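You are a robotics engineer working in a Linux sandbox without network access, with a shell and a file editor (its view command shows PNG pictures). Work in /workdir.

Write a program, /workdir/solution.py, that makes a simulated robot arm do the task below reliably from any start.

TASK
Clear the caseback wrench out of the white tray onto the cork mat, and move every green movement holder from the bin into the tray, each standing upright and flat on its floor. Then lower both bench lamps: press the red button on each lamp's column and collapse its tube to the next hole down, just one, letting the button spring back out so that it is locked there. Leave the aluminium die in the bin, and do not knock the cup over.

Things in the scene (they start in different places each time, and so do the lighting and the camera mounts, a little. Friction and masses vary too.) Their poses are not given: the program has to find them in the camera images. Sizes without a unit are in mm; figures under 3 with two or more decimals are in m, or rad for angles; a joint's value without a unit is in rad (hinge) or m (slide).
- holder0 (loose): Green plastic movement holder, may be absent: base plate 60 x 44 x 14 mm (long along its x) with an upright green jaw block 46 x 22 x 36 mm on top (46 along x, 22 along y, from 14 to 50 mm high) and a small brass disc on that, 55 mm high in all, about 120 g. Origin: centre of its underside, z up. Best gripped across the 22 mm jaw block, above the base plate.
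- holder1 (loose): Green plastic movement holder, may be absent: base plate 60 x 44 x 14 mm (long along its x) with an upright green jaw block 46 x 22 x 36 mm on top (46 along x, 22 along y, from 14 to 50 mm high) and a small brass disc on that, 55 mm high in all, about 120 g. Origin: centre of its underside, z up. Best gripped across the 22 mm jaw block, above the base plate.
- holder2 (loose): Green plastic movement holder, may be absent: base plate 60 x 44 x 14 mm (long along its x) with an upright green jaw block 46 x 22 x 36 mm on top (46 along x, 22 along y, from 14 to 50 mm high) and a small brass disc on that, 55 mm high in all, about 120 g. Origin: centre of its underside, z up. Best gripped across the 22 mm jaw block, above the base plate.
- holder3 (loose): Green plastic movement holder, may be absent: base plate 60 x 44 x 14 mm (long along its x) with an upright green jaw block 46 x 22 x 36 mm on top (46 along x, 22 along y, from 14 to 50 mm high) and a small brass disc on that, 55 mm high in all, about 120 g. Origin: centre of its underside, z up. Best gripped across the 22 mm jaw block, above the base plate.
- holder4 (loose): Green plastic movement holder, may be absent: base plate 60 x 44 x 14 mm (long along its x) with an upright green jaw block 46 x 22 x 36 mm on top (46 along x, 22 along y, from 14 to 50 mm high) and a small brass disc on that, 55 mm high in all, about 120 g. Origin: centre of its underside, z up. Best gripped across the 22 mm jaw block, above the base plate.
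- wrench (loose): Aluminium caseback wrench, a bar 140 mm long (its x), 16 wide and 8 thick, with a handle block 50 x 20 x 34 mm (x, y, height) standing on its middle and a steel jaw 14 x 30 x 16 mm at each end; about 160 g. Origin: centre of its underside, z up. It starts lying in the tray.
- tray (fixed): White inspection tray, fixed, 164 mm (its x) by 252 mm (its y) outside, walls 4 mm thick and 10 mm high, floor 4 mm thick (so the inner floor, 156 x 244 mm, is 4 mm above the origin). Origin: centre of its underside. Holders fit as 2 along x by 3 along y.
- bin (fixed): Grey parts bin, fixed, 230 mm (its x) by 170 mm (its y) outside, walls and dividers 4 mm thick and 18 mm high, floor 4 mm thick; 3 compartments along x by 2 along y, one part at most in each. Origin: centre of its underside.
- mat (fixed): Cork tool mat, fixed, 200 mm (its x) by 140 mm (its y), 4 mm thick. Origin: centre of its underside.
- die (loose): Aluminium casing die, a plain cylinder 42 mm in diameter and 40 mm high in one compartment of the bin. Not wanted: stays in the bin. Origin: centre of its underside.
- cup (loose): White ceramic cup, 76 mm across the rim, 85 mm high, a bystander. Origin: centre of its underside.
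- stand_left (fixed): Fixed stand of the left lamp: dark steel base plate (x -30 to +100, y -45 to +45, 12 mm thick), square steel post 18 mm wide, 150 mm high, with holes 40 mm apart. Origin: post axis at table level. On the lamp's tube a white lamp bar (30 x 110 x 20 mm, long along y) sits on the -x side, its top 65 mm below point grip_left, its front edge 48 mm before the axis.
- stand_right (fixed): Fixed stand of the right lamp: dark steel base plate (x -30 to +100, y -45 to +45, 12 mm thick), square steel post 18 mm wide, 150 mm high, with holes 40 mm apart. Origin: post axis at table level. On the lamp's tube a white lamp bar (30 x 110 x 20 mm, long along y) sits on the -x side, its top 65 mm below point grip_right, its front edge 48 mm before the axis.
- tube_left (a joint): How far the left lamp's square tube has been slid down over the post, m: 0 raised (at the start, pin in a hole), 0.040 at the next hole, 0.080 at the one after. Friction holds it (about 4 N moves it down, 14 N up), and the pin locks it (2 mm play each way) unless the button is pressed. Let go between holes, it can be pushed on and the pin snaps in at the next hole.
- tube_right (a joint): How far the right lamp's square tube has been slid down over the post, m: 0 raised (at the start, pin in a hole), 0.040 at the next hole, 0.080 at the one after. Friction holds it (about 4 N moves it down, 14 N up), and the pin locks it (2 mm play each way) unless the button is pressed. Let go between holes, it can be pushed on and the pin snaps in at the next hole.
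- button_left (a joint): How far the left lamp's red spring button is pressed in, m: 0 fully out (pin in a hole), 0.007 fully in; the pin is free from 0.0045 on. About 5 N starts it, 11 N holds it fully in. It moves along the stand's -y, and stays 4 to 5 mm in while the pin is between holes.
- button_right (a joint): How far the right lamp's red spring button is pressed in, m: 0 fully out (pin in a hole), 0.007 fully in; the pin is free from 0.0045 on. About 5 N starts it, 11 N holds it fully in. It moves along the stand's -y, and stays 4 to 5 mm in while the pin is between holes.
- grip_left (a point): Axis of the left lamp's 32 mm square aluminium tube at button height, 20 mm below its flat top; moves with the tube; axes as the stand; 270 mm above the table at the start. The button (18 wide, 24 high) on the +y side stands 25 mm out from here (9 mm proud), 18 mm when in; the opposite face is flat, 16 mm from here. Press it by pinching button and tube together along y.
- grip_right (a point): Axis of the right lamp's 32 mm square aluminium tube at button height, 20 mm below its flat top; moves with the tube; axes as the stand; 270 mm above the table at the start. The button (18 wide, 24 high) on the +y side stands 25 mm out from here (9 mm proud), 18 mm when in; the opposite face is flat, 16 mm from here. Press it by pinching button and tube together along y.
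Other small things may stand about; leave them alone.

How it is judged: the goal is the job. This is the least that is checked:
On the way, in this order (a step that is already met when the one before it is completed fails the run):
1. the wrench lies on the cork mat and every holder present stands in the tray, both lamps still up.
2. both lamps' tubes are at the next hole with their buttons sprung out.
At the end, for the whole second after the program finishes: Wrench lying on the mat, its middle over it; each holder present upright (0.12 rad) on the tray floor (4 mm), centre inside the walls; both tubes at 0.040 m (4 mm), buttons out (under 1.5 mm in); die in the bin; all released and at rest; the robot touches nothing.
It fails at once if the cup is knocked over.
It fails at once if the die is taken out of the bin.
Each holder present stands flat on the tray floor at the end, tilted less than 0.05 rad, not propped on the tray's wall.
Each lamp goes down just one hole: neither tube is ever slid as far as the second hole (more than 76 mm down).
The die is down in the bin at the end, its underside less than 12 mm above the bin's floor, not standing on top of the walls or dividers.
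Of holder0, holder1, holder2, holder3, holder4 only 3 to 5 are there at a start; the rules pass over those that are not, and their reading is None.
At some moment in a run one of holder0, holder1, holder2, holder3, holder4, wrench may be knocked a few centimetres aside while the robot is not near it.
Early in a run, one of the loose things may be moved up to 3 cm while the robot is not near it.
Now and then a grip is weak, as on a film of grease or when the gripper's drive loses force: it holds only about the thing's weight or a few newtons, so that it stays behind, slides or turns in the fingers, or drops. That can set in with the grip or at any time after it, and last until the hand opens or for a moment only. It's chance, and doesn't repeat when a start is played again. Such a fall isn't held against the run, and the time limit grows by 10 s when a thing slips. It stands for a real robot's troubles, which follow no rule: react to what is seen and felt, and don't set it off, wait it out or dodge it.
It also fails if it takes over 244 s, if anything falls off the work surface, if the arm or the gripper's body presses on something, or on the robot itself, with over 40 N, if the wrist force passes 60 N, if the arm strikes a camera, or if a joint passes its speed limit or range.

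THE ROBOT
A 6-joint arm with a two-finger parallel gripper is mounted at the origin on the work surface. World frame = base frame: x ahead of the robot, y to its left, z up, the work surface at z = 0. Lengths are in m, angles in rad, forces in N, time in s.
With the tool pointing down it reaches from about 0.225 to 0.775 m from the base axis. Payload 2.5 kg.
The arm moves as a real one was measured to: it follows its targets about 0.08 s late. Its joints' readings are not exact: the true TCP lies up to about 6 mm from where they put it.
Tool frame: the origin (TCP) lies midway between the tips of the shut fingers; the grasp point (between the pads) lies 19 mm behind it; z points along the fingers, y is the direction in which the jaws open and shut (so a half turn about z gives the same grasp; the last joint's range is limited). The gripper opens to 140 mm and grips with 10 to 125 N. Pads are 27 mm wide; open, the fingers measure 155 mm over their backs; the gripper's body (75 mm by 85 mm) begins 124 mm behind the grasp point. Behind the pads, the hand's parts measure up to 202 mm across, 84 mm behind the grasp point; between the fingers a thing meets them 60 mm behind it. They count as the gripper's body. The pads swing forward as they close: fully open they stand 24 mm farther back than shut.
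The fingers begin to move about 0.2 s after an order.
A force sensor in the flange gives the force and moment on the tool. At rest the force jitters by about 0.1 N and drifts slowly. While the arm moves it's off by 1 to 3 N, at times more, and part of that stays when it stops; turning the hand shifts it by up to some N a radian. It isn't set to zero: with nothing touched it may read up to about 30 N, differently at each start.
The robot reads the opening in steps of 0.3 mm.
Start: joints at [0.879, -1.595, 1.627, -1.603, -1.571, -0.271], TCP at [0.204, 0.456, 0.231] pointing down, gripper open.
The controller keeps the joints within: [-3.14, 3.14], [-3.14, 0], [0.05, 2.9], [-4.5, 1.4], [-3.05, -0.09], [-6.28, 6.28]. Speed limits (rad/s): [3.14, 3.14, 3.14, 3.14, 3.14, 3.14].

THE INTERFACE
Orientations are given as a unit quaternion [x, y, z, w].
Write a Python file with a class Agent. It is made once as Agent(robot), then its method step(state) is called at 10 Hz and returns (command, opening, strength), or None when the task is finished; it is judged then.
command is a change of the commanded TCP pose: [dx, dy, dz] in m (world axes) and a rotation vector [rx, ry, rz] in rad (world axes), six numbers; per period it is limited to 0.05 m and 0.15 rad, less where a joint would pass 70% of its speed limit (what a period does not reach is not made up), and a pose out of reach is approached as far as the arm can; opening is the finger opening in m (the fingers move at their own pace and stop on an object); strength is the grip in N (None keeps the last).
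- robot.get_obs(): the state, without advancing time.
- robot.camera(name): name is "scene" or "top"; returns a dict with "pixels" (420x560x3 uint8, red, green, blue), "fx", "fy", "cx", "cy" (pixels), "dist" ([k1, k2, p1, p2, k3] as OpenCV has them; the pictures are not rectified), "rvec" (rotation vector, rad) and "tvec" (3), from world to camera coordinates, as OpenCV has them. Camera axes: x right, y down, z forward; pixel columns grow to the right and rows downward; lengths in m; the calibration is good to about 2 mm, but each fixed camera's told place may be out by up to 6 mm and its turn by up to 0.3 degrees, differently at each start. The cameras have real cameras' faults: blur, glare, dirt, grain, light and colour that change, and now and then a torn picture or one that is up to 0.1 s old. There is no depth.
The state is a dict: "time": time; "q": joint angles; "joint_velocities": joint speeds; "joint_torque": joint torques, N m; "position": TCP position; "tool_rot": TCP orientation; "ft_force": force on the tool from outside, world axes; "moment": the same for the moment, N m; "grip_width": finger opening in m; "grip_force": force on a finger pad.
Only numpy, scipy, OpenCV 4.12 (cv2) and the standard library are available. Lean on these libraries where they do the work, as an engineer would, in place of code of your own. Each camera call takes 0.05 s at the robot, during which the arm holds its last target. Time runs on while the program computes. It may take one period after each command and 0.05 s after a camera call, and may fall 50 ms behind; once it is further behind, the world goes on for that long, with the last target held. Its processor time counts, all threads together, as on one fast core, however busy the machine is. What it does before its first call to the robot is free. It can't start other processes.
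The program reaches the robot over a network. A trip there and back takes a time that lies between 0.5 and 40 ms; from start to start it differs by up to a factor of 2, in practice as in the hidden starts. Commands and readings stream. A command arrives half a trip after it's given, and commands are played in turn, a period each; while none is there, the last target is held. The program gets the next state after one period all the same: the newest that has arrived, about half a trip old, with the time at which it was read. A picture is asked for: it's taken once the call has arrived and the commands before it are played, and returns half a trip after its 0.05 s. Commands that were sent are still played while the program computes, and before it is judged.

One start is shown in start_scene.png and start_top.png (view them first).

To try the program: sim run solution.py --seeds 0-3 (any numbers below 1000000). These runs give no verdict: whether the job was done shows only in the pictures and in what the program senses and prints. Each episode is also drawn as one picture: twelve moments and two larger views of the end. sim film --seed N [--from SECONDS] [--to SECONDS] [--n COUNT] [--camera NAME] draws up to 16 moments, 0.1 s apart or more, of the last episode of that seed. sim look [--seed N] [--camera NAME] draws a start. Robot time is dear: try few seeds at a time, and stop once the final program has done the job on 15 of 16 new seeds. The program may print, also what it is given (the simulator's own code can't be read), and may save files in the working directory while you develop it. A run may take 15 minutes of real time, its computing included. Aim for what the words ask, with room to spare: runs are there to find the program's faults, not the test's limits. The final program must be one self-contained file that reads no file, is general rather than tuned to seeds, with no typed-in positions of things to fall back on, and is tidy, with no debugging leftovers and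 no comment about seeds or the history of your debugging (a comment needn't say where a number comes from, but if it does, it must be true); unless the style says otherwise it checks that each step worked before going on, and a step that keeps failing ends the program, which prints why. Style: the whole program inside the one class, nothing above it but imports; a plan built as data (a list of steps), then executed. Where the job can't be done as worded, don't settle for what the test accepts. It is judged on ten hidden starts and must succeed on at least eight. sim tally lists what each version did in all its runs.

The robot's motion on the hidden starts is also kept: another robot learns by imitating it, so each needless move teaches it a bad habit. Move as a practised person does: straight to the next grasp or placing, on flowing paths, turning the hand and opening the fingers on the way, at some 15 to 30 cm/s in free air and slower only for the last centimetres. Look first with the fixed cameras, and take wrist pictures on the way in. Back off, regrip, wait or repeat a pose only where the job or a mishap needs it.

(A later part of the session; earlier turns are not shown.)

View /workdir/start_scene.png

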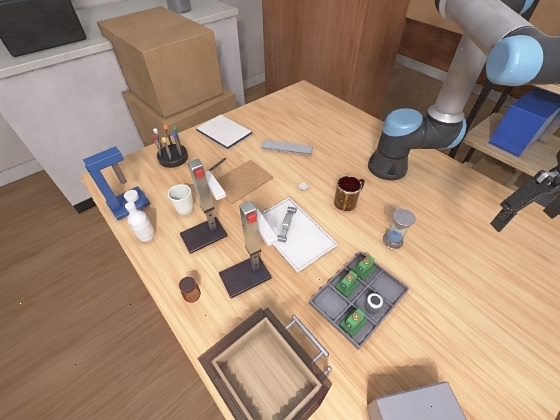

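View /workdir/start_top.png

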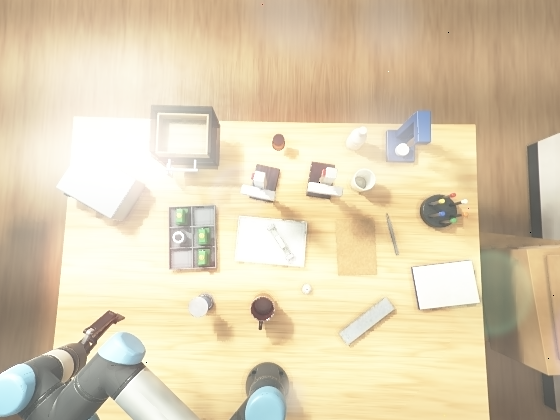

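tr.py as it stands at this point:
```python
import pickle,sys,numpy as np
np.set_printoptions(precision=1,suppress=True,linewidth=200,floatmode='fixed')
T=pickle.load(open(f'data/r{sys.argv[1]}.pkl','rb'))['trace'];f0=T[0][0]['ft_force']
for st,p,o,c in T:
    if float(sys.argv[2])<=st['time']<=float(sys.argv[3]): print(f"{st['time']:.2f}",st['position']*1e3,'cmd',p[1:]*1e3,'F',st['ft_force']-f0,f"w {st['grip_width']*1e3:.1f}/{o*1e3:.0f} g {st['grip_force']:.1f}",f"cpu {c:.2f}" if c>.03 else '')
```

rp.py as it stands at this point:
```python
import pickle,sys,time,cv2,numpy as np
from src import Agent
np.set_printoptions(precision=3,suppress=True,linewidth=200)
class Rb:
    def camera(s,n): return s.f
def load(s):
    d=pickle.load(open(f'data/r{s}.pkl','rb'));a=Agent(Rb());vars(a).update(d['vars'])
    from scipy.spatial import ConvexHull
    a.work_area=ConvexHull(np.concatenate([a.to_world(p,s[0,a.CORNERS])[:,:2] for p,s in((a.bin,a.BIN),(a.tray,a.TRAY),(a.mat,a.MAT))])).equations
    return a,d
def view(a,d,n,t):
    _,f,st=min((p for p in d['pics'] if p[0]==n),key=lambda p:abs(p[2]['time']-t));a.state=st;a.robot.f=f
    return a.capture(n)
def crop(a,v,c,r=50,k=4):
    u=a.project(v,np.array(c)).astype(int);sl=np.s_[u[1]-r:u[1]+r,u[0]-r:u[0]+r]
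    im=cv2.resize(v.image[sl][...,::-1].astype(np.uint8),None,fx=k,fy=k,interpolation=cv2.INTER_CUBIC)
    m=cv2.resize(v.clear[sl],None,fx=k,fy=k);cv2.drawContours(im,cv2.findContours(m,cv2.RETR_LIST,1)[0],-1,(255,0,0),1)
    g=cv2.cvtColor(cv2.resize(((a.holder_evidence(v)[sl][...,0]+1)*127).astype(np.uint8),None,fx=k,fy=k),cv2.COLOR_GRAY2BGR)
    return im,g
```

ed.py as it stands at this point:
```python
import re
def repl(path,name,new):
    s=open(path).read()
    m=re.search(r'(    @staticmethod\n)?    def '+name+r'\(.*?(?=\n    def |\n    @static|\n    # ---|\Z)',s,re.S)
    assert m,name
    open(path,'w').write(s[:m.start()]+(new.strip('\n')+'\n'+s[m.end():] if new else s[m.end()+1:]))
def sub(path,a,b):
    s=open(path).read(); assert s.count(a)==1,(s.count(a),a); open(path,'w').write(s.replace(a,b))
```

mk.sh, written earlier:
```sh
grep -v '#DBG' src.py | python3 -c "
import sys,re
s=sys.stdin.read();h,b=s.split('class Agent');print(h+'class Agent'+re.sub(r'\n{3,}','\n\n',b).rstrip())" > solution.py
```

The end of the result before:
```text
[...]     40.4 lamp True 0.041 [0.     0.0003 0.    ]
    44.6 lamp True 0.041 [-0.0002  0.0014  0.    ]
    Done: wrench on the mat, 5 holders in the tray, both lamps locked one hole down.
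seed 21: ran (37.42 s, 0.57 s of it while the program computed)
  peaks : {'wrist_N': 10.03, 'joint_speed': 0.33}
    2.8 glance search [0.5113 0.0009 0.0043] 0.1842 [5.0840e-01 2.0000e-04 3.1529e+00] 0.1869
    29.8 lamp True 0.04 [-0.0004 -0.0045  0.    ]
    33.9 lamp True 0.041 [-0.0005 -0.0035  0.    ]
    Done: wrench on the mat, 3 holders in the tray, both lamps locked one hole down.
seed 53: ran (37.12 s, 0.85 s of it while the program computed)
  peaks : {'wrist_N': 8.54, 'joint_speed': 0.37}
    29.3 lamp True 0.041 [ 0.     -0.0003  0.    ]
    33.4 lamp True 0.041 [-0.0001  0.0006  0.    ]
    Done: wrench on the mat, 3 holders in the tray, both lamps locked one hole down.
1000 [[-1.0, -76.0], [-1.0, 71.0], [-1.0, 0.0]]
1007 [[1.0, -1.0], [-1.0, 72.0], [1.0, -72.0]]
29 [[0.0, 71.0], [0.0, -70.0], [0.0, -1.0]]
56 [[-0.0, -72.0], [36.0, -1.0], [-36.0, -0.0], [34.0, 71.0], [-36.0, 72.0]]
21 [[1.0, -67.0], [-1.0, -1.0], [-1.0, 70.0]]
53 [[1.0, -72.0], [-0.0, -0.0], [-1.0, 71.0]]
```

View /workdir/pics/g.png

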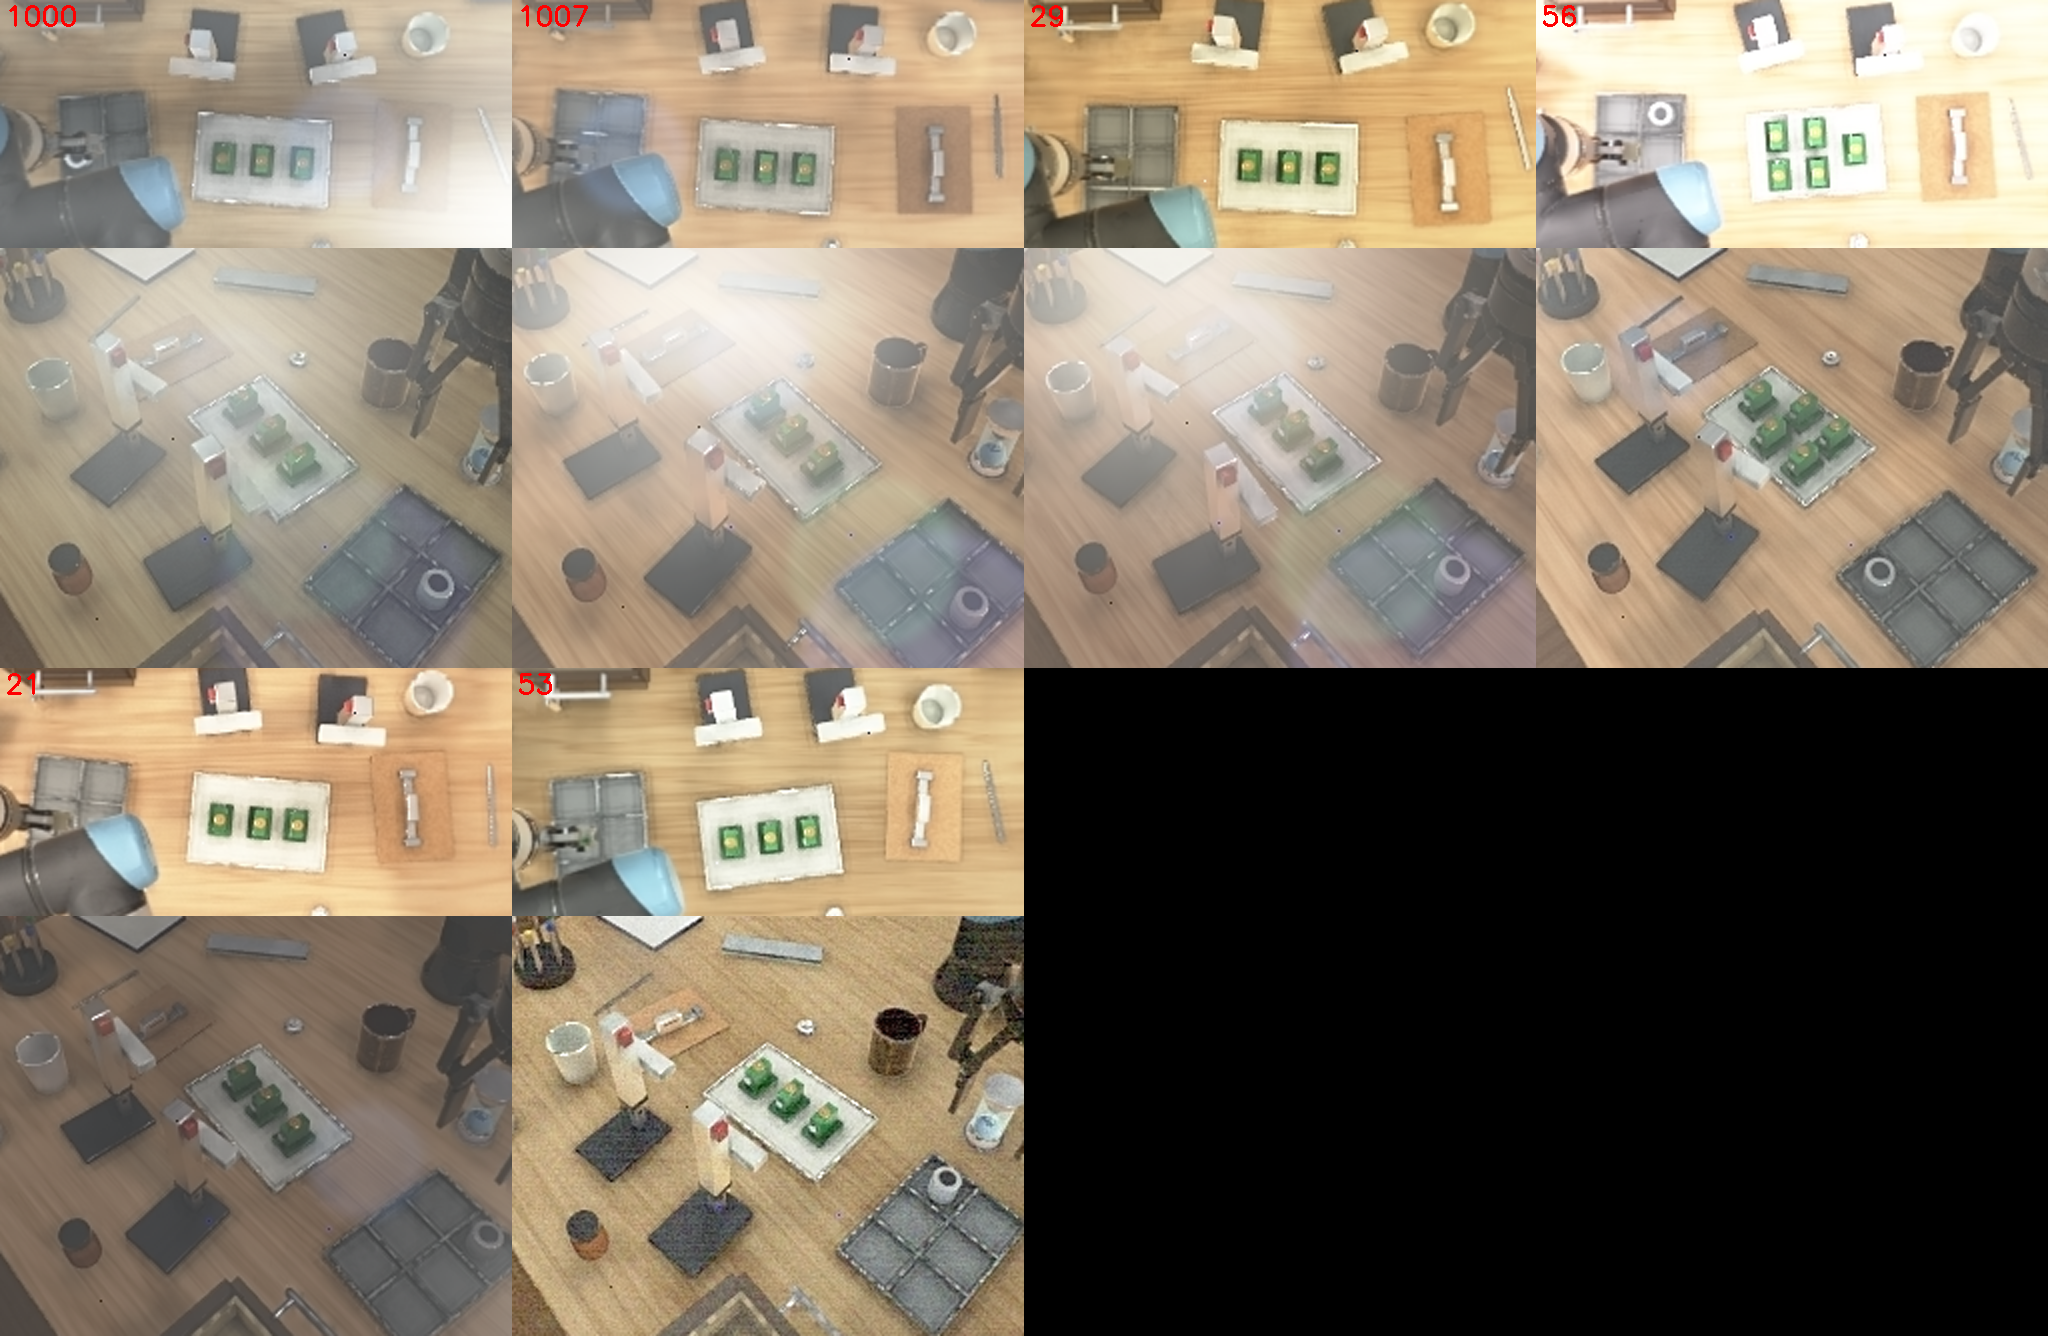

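```bash
cd /workdir; grep -B5 'unclear' data/log1000.txt data/log29.txt; grep -B9 -A12 '21.8 touched' data/log29.txt; python3 tr.py 29 20.6 22.2; python3 -c "
from rp import *
a,d=load(29);print(a.die,a.bin)"
```

```text
data/log1000.txt-    23.2 touched [-11.5467   0.353   20.0415] 0.0
data/log1000.txt-    23.5 survey 
data/log1000.txt-          [ -0. -75.   4.] yaw -0.05 up 1.00 q 0.23 br 0.46 seen 2.0 True 
data/log1000.txt-          [-0. 72.  4.] yaw 0.00 up 1.00 q 0.50 br 0.40 seen 0.0 True 
data/log1000.txt-          [177. 146.   0.] yaw 0.55 up 1.00 q 0.58 br 0.00 seen 1.2 False
data/log1000.txt:    23.5 s: holder unclear
--
data/log29.txt-    30.1 near [ 0.48  -0.1    0.022] 1652.9436 0.2621 2.0 1698.1413 [-0.0073 -0.049   0.9988] 0.0013
data/log29.txt-    30.1 survey 
data/log29.txt-          [ 0. 72.  4.] yaw 0.00 up 1.00 q 0.50 br 0.40 seen 0.0 True 
data/log29.txt-          [-104.  121.    0.] yaw -0.48 up 1.00 q 0.66 br 0.00 seen 1.0 False 
data/log29.txt-          [  0. -71.   4.] yaw 0.03 up 1.00 q 0.26 br 0.39 seen 2.0 True
data/log29.txt:    30.1 s: holder unclear
          [  0. -71.   4.] yaw 0.02 up 1.00 q 0.64 br 0.36 seen 2.0 True 
          [0. 0. 4.] yaw 0.00 up 1.00 q 0.50 br 0.40 seen 0.0 True
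    18.0 STEP fill_tray
    19.6 glance [0.0001 0.0006 0.    ] 0.5278 1.0
    20.9 survey 
          [ -0. -71.   4.] yaw 0.01 up 1.00 q 0.67 br 0.34 seen 2.0 True 
          [-0. -2.  4.] yaw -0.03 up 1.00 q 0.59 br 0.51 seen 2.0 True
    20.9 wrench [ 0.474  -0.3197  0.06  ] [ 0.47   -0.3137  0.0314] 0.2561
    21.3 grip 0.0214 16.4386 0.066
    21.8 touched [-10.5195  17.067   17.8302] 0.24
    22.1 s: holder touched
    22.1 LOOK AGAIN
    22.1 ASIDE
    23.8 near [0.42  0.284 0.022] 2603.0497 0.39 2.0 2732.446 [-0.1132 -0.0393  0.9928] 0.0067
    23.8 survey 
          [  0. -70.   4.] yaw -0.08 up 1.00 q 0.37 br 0.38 seen 1.9 True 
          [-0. -2.  4.] yaw -0.03 up 1.00 q 0.59 br 0.51 seen 2.0 True 
          [-85. 312.   4.] yaw 0.06 up 1.00 q 0.39 br 0.36 seen 2.0 False
    25.5 glance [-0.0011 -0.0001  0.    ] 0.3548 1.0
    27.4 survey 
          [ -0. -71.   4.] yaw 0.01 up 1.00 q 0.67 br 0.37 seen 2.0 True 
          [-0. -2.  4.] yaw -0.03 up 1.00 q 0.59 br 0.53 seen 2.0 True
20.68 [415.2 296.7  30.9] cmd [296.7  26.0] F [ 1.0 -5.6 -0.5] w 65.9/66 g 0.0 
20.78 [415.1 296.6  27.7] cmd [296.7  26.0] F [ 0.2 -4.9  0.0] w 65.9/0 g 0.0 
20.88 [415.1 296.6  26.1] cmd [296.7  26.0] F [ 0.9 -5.2  0.5] w 65.9/0 g 0.0 cpu 0.13
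21.09 [415.2 296.7  26.0] cmd [296.7  26.0] F [ 0.6 -5.2  0.3] w 41.7/0 g 0.0 
21.19 [415.3 296.8  26.2] cmd [296.7  26.0] F [ 0.3 -4.8  0.9] w 21.4/0 g 16.3 
21.29 [415.4 296.8  26.2] cmd [296.7  30.3] F [ 0.4 -4.7  2.2] w 21.4/0 g 16.4 
21.39 [415.0 296.6  27.3] cmd [296.7  42.7] F [ 0.6 -5.2 -2.3] w 21.4/0 g 16.2 
21.49 [414.8 296.5  33.6] cmd [291.3  54.7] F [-0.1 -6.0 -1.5] w 21.4/0 g 15.0 
21.59 [415.6 294.9  45.5] cmd [273.6  61.4] F [ 0.7 -4.1 -1.5] w 21.1/0 g 14.6 
21.69 [418.2 286.7  56.0] cmd [248.3  63.9] F [-3.6  7.4  0.3] w 21.1/0 g 20.1 
21.79 [423.5 269.6  62.4] cmd [270.3  63.0] F [-10.1  12.3  16.3] w 21.1/0 g 40.0 
21.89 [427.1 257.2  63.7] cmd [270.3  63.0] F [ 1.3 -9.1  0.1] w 0.3/0 g 0.0 
21.99 [424.9 268.5  64.1] cmd [270.3  63.0] F [ 4.6 -6.8 13.0] w -0.0/47 g 6.3 
22.09 [424.8 270.2  64.4] cmd [270.3  63.0] F [ 6.1 -7.3 13.8] w -0.0/47 g 6.5 
22.19 [424.8 270.2  64.4] cmd [270.3  63.0] F [ 5.9 -7.5 13.6] w -0.0/47 g 6.4 
[0.492 0.3   0.   ] [ 0.491  0.259 -0.037]
```

```bash
cd /workdir; python3 - <<'E'
from ed import *
sub('src.py',"            plausible = holder.quality + holder.brass > 0.25 and (not extra or holder.brass > 0.12)\n",
"""            # In a single view a green flare can pass for a holder, but it has no brass disc.
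            needs_brass = extra or (holder.seen < 1.6 and len(self.holders) >= expected)
            plausible = holder.quality + holder.brass > 0.25 and (holder.brass > 0.12 or not needs_brass)
""")
E
sh mk.sh; awk 'length>120' solution.py; grep -n 'self.log(\|DBG\|seed\|dbg' solution.py; md5sum solution.py; sim run solution.py --seeds 2000-2007 | sed 's/(forces smoo.*limit)//' | tee f1.txt
```

```text
ca61b912d02f8a3923127e78cc8e95d2  solution.py
seed 2000: ran (37.49 s, 1.01 s of it while the program computed)
  peaks : {'wrist_N': 18.22, 'joint_speed': 0.35}
  printed:
    Done: wrench on the mat, 3 holders in the tray, both lamps locked one hole down.
seed 2001: ran (37.43 s, 0.97 s of it while the program computed)
  peaks : {'wrist_N': 14.06, 'joint_speed': 0.36}
  printed:
    Done: wrench on the mat, 3 holders in the tray, both lamps locked one hole down.
seed 2002: ran (41.35 s, 0.79 s of it while the program computed)
  peaks : {'wrist_N': 11.98, 'joint_speed': 0.35}
  printed:
    Done: wrench on the mat, 4 holders in the tray, both lamps locked one hole down.
seed 2003: ran (40.56 s, 0.83 s of it while the program computed)
  peaks : {'wrist_N': 17.77, 'joint_speed': 0.37}
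  printed:
    Done: wrench on the mat, 4 holders in the tray, both lamps locked one hole down.
seed 2004: ran (41.12 s, 0.73 s of it while the program computed)
  peaks : {'wrist_N': 11.78, 'joint_speed': 0.33}
  printed:
    11.5 s: holder dropped
    Done: wrench on the mat, 3 holders in the tray, both lamps locked one hole down.
seed 2005: ran (36.36 s, 0.56 s of it while the program computed)
  peaks : {'wrist_N': 11.39, 'joint_speed': 0.34}
  printed:
    Done: wrench on the mat, 3 holders in the tray, both lamps locked one hole down.
seed 2006: ran (37.5 s, 0.71 s of it while the program computed)
  peaks : {'wrist_N': 10.9, 'joint_speed': 0.37}
  printed:
    Done: wrench on the mat, 3 holders in the tray, both lamps locked one hole down.
seed 2007: ran (41.06 s, 1.06 s of it while the program computed)
  peaks : {'wrist_N': 16.58, 'joint_speed': 0.35}
  printed:
    16.8 s: the grip weakened; setting down slowly
    17.1 s: holder dropped
    Done: wrench on the mat, 3 holders in the tray, both lamps locked one hole down.
seed 2000 drawn, picture: /workdir/pics/film_118_2000.png
seed 2001 drawn, picture: /workdir/pics/film_118_2001.png
seed 2002 drawn, picture: /workdir/pics/film_118_2002.png
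seed 2003 drawn, picture: /workdir/pics/film_118_2003.png
seed 2004 drawn, picture: /workdir/pics/film_118_2004.png
seed 2005 drawn, picture: /workdir/pics/film_118_2005.png
seed 2006 drawn, picture: /workdir/pics/film_118_2006.png
seed 2007 drawn, picture: /workdir/pics/film_118_2007.png
8 run
```

```bash
cd /workdir; sim run solution.py --seeds 2008-2015 | sed 's/(forces smoo.*limit)//' | grep -v drawn | tee f2.txt; python3 - <<'E'
import cv2,glob,numpy as np
for n,r in(('a',range(2000,2008)),('b',range(2008,2016))):
    o=[]
    for s in r:
        im=cv2.imread(glob.glob(f'pics/film_*_{s}.png')[0])
        t=np.vstack([im[815:965,180:435],im[815:1050,790:1045]])
        o.append(cv2.putText(cv2.resize(t,None,fx=2,fy=2,interpolation=cv2.INTER_CUBIC),str(s),(5,25),0,.9,(0,0,255),2))
    cv2.imwrite(f'pics/{n}.png',np.vstack([np.hstack(o[:4]),np.hstack(o[4:])]))
E
```

View /workdir/pics/a.png

View /workdir/pics/b.png

```text
seed 2008: ran (48.31 s, 1.14 s of it while the program computed)
  peaks : {'wrist_N': 14.26, 'joint_speed': 0.36}
  printed:
    Done: wrench on the mat, 5 holders in the tray, both lamps locked one hole down.
seed 2009: ran (47.65 s, 1.2 s of it while the program computed)
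  peaks : {'wrist_N': 20.55, 'joint_speed': 0.33}
  printed:
    Done: wrench on the mat, 5 holders in the tray, both lamps locked one hole down.
seed 2010: ran (62.58 s, 1.25 s of it while the program computed)
  peaks : {'wrist_N': 25.42, 'joint_speed': 0.37}
  printed:
    11.5 s: the grip weakened; setting down slowly
    12.0 s: holder dropped
    17.8 s: the grip weakened; setting down slowly
    18.2 s: holder touched
    Done: wrench on the mat, 5 holders in the tray, both lamps locked one hole down.
seed 2011: ran (48.73 s, 1.07 s of it while the program computed)
  peaks : {'wrist_N': 11.81, 'joint_speed': 0.39}
  printed:
    Done: wrench on the mat, 5 holders in the tray, both lamps locked one hole down.
seed 2012: ran (37.36 s, 0.88 s of it while the program computed)
  peaks : {'wrist_N': 12.13, 'joint_speed': 0.36}
  printed:
    Done: wrench on the mat, 3 holders in the tray, both lamps locked one hole down.
seed 2013: ran (49.3 s, 1.12 s of it while the program computed)
  peaks : {'wrist_N': 11.92, 'joint_speed': 0.34}
  printed:
    Done: wrench on the mat, 5 holders in the tray, both lamps locked one hole down.
seed 2014: ran (41.49 s, 0.65 s of it while the program computed)
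  peaks : {'wrist_N': 10.65, 'joint_speed': 0.33}
  printed:
    Done: wrench on the mat, 4 holders in the tray, both lamps locked one hole down.
seed 2015: ran (41.57 s, 0.39 s of it while the program computed)
  peaks : {'wrist_N': 10.51, 'joint_speed': 0.38}
  printed:
    Done: wrench on the mat, 4 holders in the tray, both lamps locked one hole down.
8 run
```

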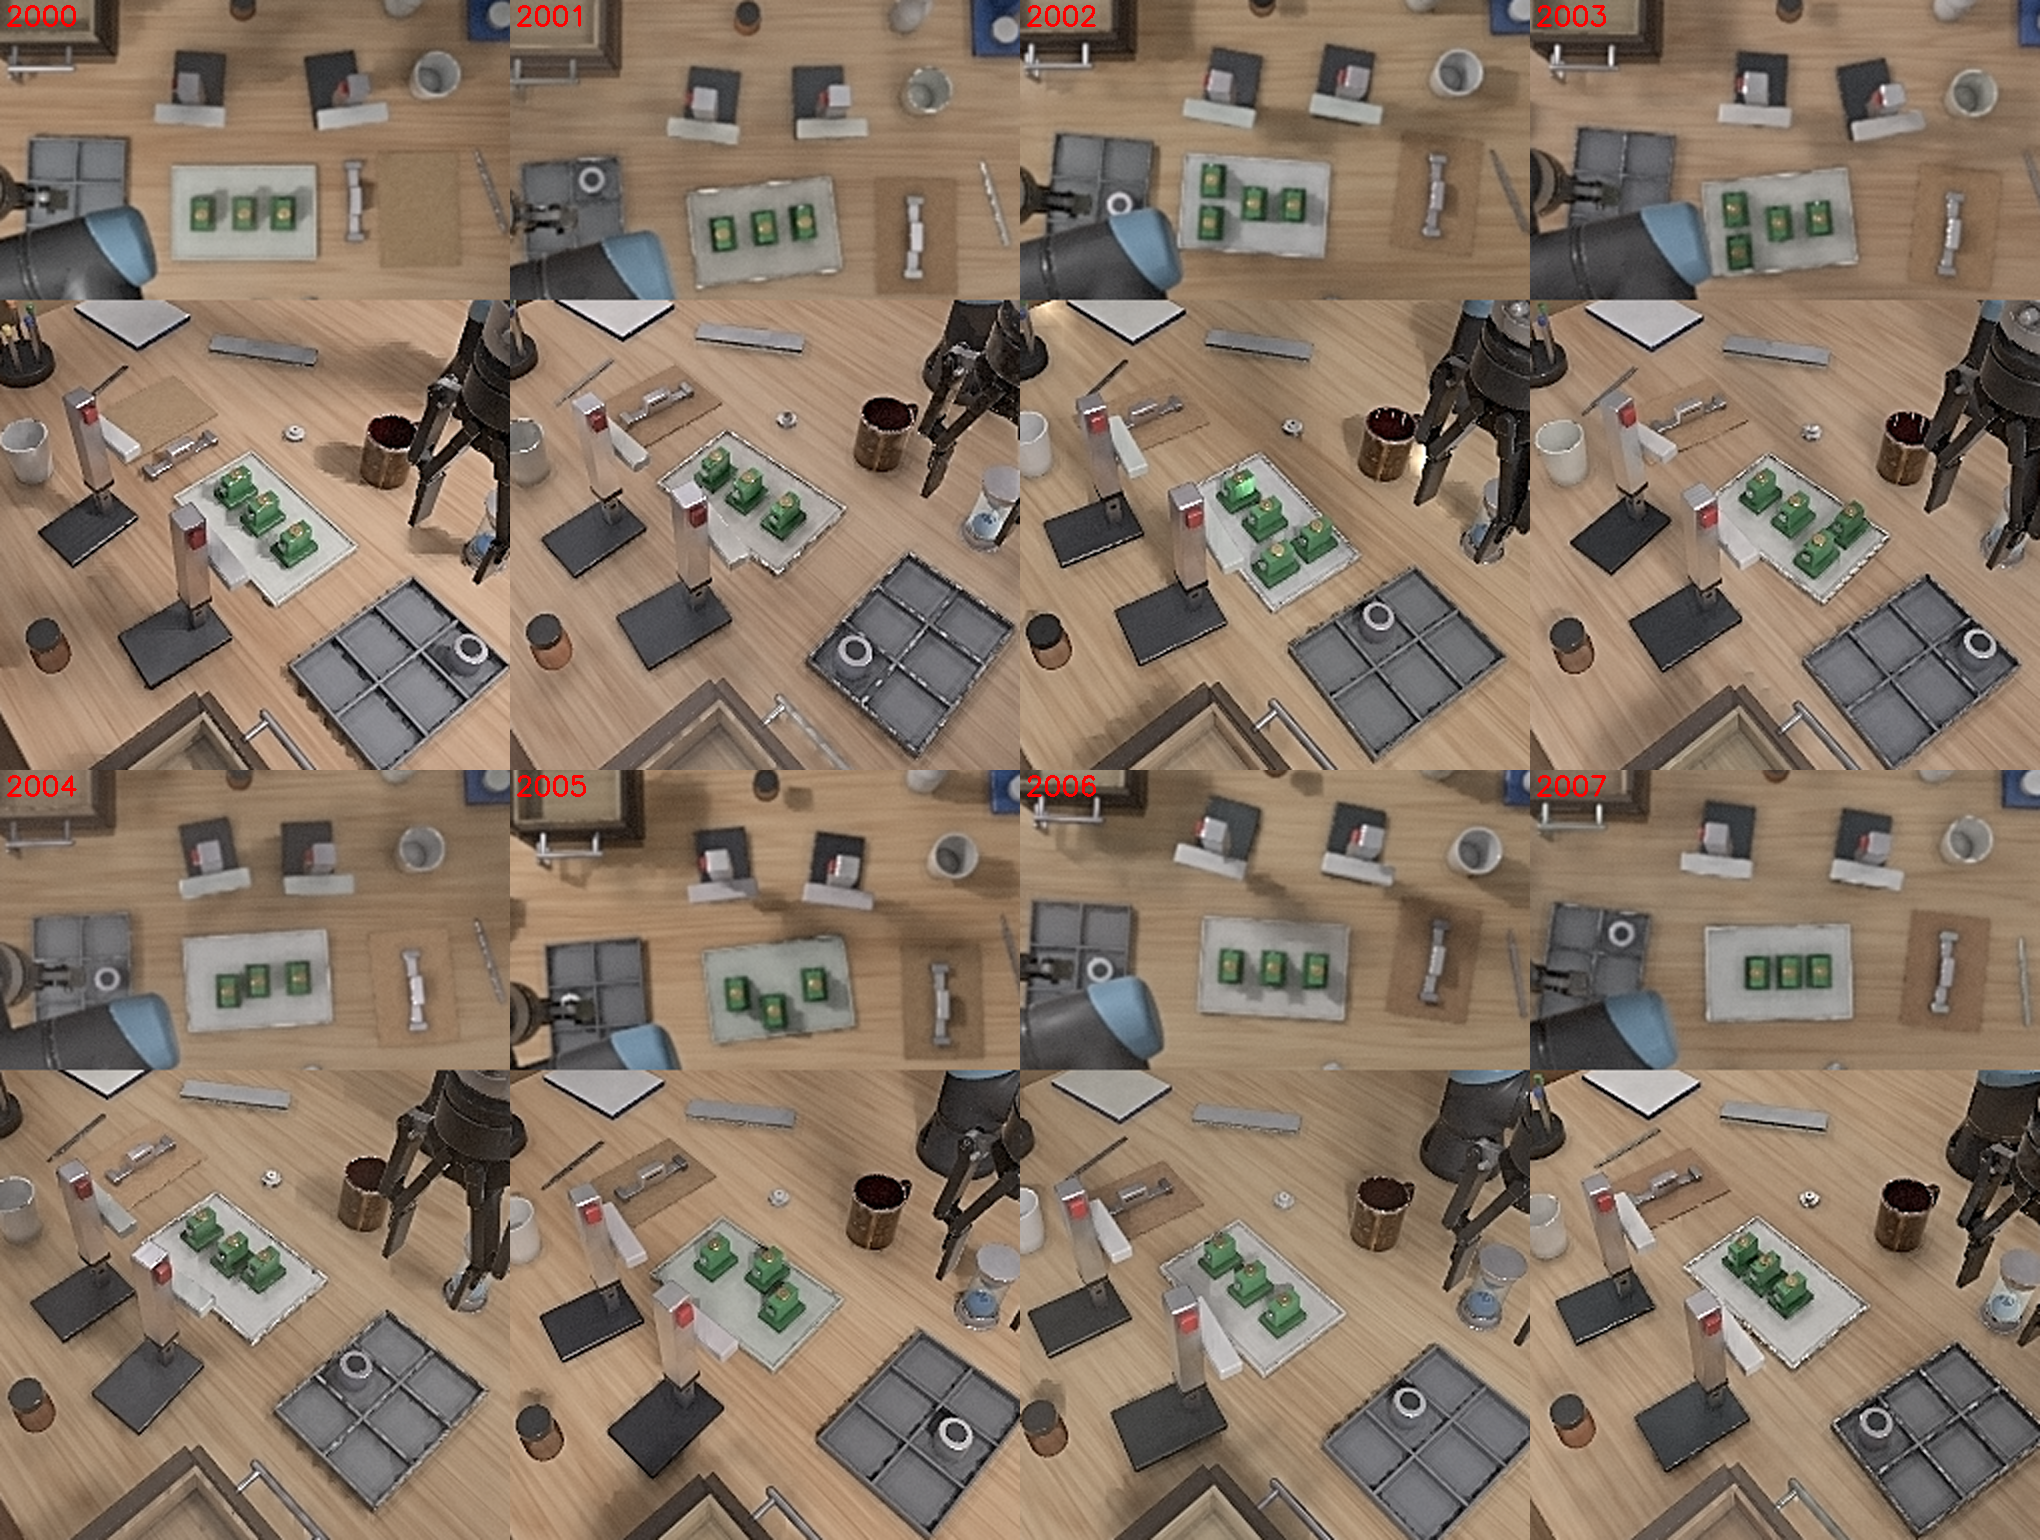

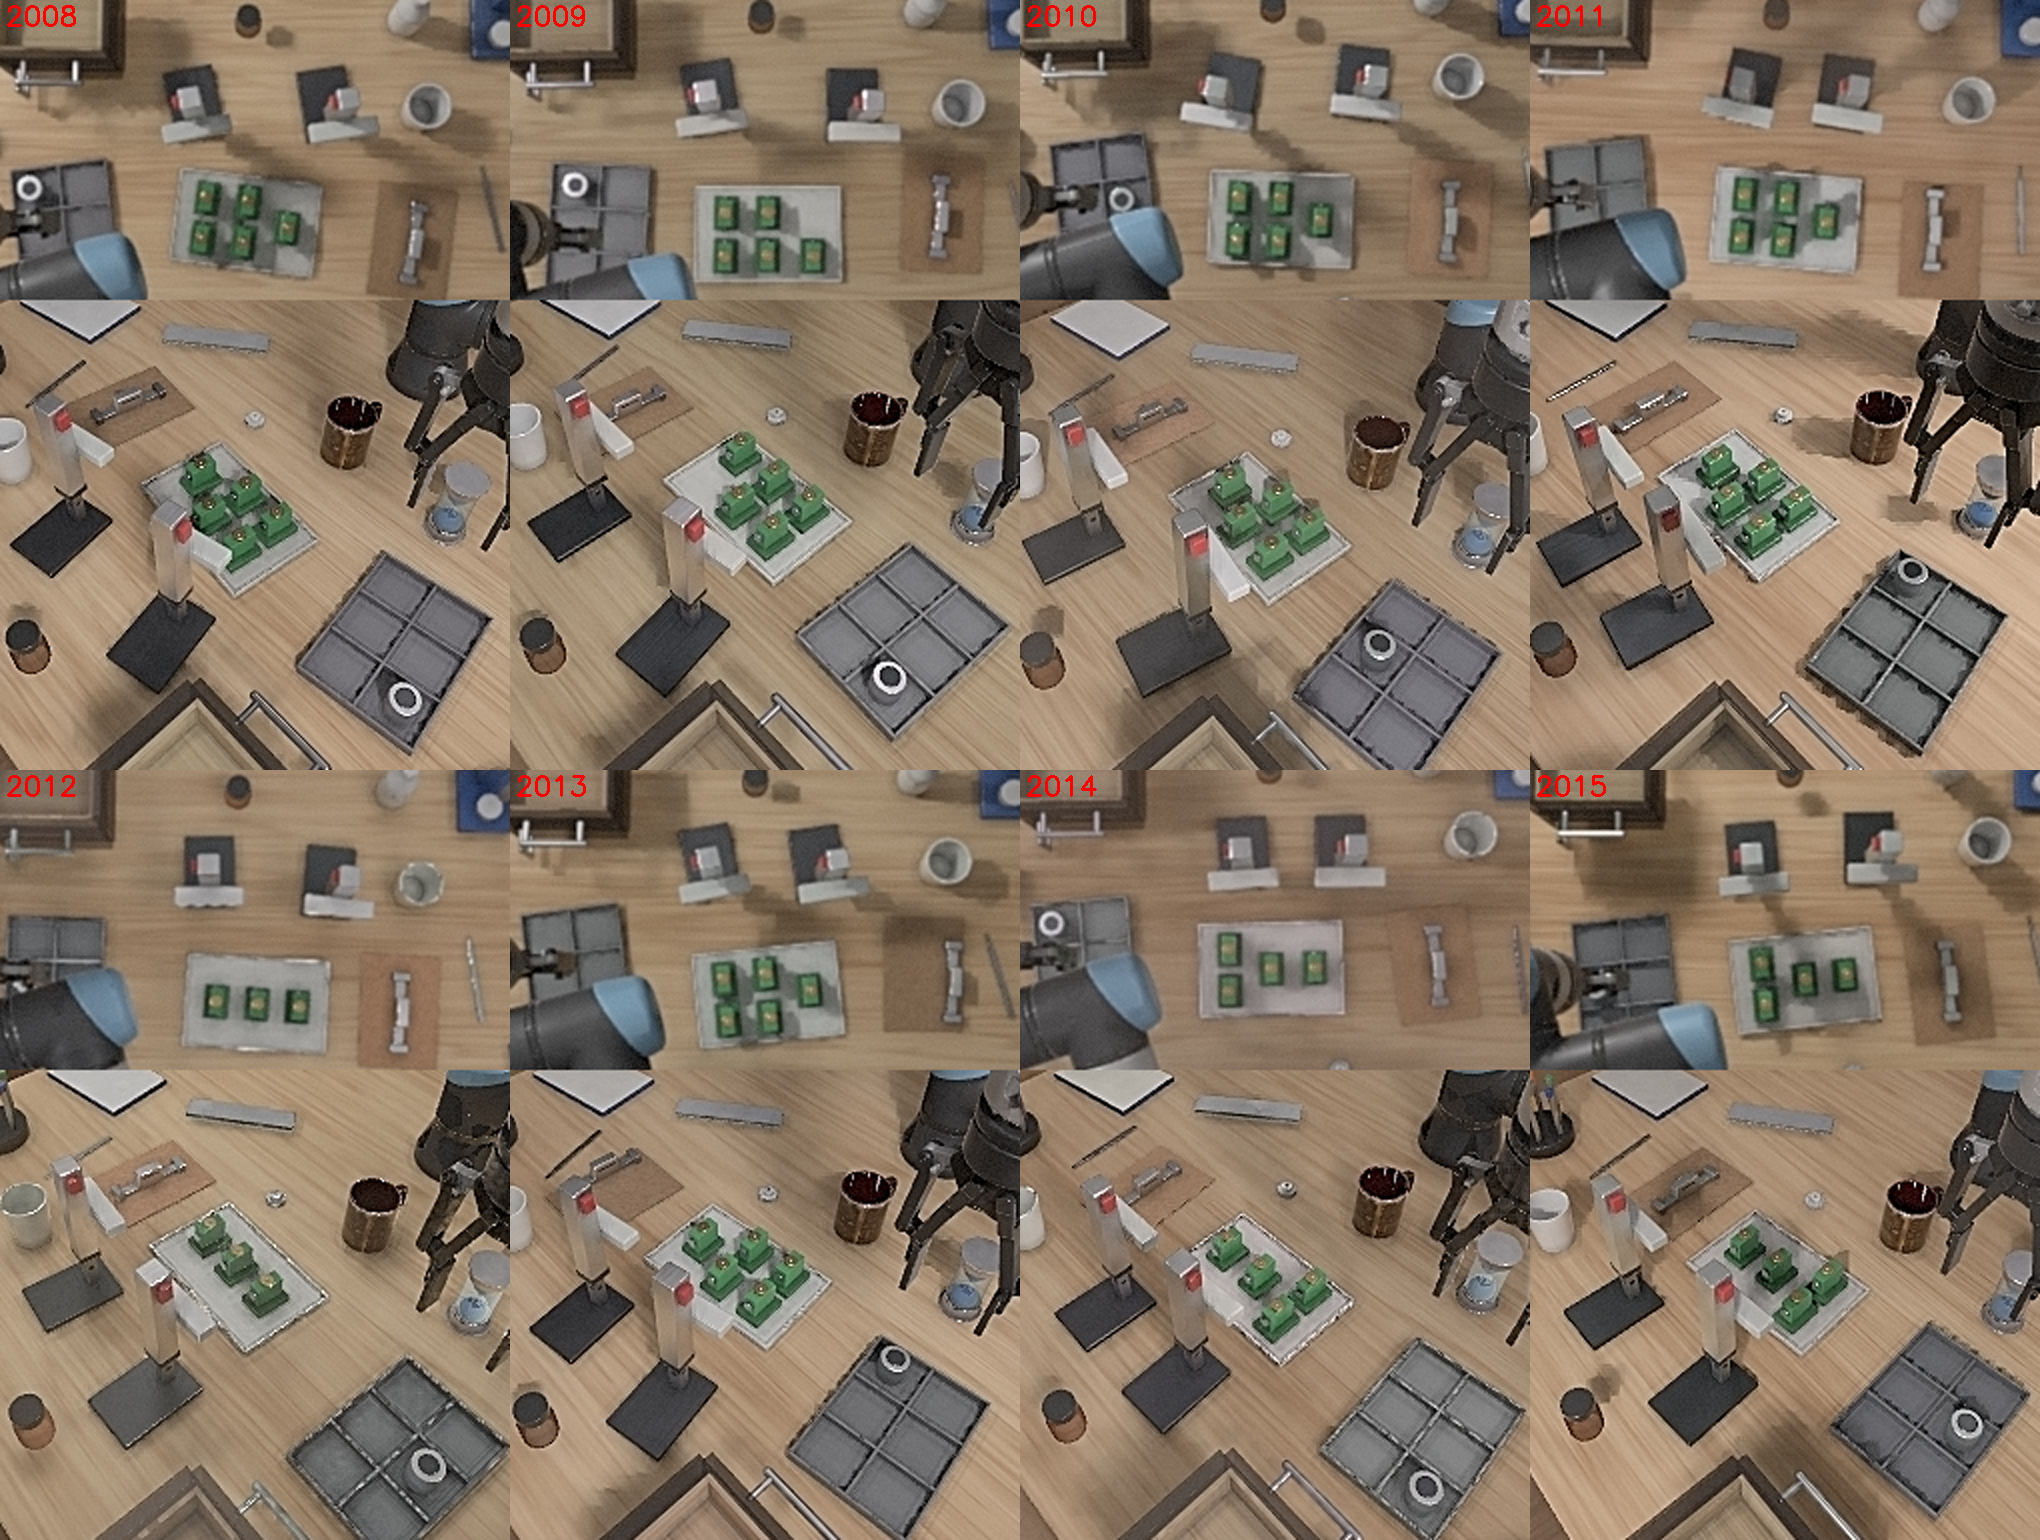

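```bash
cd /workdir && cat grab.py; sim run grab.py --seeds 2000 | tail -3; ls data/g*; cat t7.py; grep -n "def " src.py
```

```text
import pickle, os, time, numpy as np
class Agent:
    def __init__(s, robot): s.r=robot
    def step(s, st):
        d={'st':st,'top':[],'scene':[]}
        for i in range(3):
            for c in ('top','scene'): d[c].append(s.r.camera(c))
        n=int(abs(d['top'][0]['tvec'][0])*1e7)
        pickle.dump(d,open(f'/workdir/data/g{n}.pkl','wb'))
        print(n)
        return None
  printed:
    111505
1 run
data/g111505.pkl
exec(open('t1.py').read().split('out=[]')[0])
from multiprocessing import Pool
def f(s):
    d=pickle.load(open(f'data/s{s}.pkl','rb'));a=Agent(R(d));a.state=d['st']
    try: a.first_look()
    except RuntimeError as e: return f'{s} FAIL {e}'
    w=a.to_local(a.tray,np.r_[a.wrench[:2],0])[:2];H=np.array([a.to_local(a.bin,p)[:2] for p in [h.position for h in a.holders]+[a.die]])
    cell=np.c_[np.round(H[:,0]/.075)*.075,np.sign(H[:,1])*.0415];yaw=max(abs((np.arctan2(h.turn[1,0],h.turn[0,0])-a.bin[2]+1.57)%np.pi-1.57) for h in a.holders)
    q=np.min([(h.quality,h.brass) for h in a.holders],0);L=np.array([l.pose for l in a.lamps])
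    bad=[n for n,b in dict(mat=(abs(a.mat-[.5,-.31,0])>[.04,.03,.2]).any(),tray=(abs(a.tray-[.495,-.025,0])>[.025,.035,.15]).any(),w=abs(w[0])>.01 or abs(w[1])>.07,
      hold=(abs(H-cell)>[.007,.014])[:-1].any() or len(np.unique(cell,axis=0))<len(H) or len(H)<4 or yaw>.22,lamp=(abs(L-[[.685,-.16,0],[.685,.05,0]])>[.025,.04,.3]).any(),q=q[0]<.4 or q[1]<.2).items() if b]
    return f'{s} {bad} n{a.holder_count} mat{a.mat} w{w} {a.wrench[2]:.2f} {a.wrench_contrast:.2f} q{q} yaw {yaw:.2f}' if bad else f'{s}:{a.holder_count}({a.dbg[0]:.1f}/{a.dbg[1]:.1f})'
o=Pool(4).map(f,[*range(72),1000,1007]);print(*[x for x in o if ':' in x]);print(*[x for x in o if ':' not in x],sep='\n')
60:    def __init__(self, robot):
80:    def step(self, state):
89:    def require(condition, reason):
93:    def report(self, message):
96:    def log(self,*a): print(f"{self.state['time']:.1f}",*[np.round(x,4) if isinstance(x,(float,np.ndarray)) else x for x in a]) #DBG
100:    def make_plan(self):
107:    def execute(self):
122:    def clear_wrench(self):
143:    def fill_tray(self, count):
167:    def inspect(self, pose, height):
180:    def lower_lamp(self, lamp):
201:    def slide_tube(self, lamp, drop):
233:    def push_tube(self, lamp):
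245:    def tube_pattern(self, view, lamp, drop):
257:    def tube_drop(self, lamp, frames):
267:    def move_holder(self, holder):
290:    def stand_up(self, holder):
323:    def best_opening(self, tip, turn, width, holder):
329:    def pick(self, tip, turn, opening, widths, has_moved=None, holder=None):
349:    def put(self, tip, turn, radius, lift=0.022, gently=0.016):
364:    def look_again(self, dropped):
377:    def step_aside(self):
390:    def first_look(self):
407:    def survey(self, frames=1, in_hand=None):
431:    def learn_offset(self, known, seen):
443:    def share_seen(self, views, boxes):
448:    def track_wrench(self, views):
460:    def relocate_wrench(self):
470:    def wrench_has_moved(self, view):
485:    def holder_has_moved(self, view, holder):
496:    def next_holder(self):
504:    def fixtures(self):
507:    def is_over(self, pose, shape, point, margin=0.0):
510:    def wrench_on_mat(self):
515:    def is_seated(self, holder):
520:    def slots(self):
526:    def distance_to_slot(self, holder):
529:    def free_slot(self, holder):
543:    def level_places(self, holder):
550:    def beyond_work_area(self, points):
553:    def obstacles(self, skip=None):
562:    def gaps(self, points, skip, above=0.0):
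572:    def hand_clearance(self, tips, turn, opening, skip):
593:    def skyline(self, line, radius):
605:    def nearer(self, turn):
610:    def hand_down(self, yaw):
613:    def command(self, position, turn=None):
619:    def hold(self, periods):
623:    def await_fingers(self):
634:    def go(self, tip, turn, opening=None, gently=0.0, load=None, has_moved=None):
653:    def plumb(self, turn):
657:    def way_to(self, tip, turn, load):
669:    def rounded(self, corners):
684:    def trajectory(self, corners, turn, gently):
708:    def follow(self, corners, turn=None, opening=None, gently=0.0, load=None, has_moved=None, limit=8):
745:    def spin(yaw):
750:    def pitch(angle):
753:    def to_world(self, pose, points):
756:    def to_local(self, pose, points):
760:    def lattice(*axes):
763:    def arm_links(self):
786:    def capture(self, name, frames=1):
803:    def mount(view, error):
810:    def project(view, points):
814:    def clear_mask(self, view):
829:    def paint(canvas, boxes, value):
835:    def plan_view(self, view, picture, height):
842:    def edge_field(view):
854:    def edge_points(self, shape):
869:    def visible_edges(self, view, shape, pose):
881:    def edge_scores(self, views, shape, places, yaw):
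896:    def best_pose(self, views, shape, places, yaws):
901:    def refine(self, views, shape, pose, steps=(0.003, 0.0015, 0.0007)):
912:    def rectangles(self, views, box, colour, count, allowed):
949:    def find_box(self, views, name, shape, colour, free):
957:    def find_mat(self, views, free):
989:    def surroundings(plan, usable):
993:    def outside(self, pose, box, margin):
998:    def find_fixtures(self, views):
1019:    def reconcile(self, views):
1033:        def residuals(x):
1052:    def search_wrench(self, views, around, half_x, half_y):
1060:    def find_die(self, views):
1068:    def holder_evidence(self, view):
1078:        def square(size):
1081:        def above_background(channel, size):
1103:    def holder_boxes(self, position, turn, margin=0.0):
1106:    def holder_patches(self, views, evidence, centre):
1115:    def holder_masks(self, view, position, turn, corner, size):
1123:    def holder_score(self, patches, position, turn):
1131:    def fit_holder(self, patches, centre, turn, free=False, budget=60):
1137:        def pose(x):
1164:    def confirm_holder(self, views, evidence, known):
1176:    def standing_holder(self, patches, place):
1184:    def tumbled_holder(self, patches, place):
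1205:    def holder_merit(self, patches, holder):
1212:    def holder_near(self, patches, place, must_stand):
1223:    def highest_support(self, place):
1227:    def find_holders(self, views, expected):
1234:        def blank_out(holder):
```

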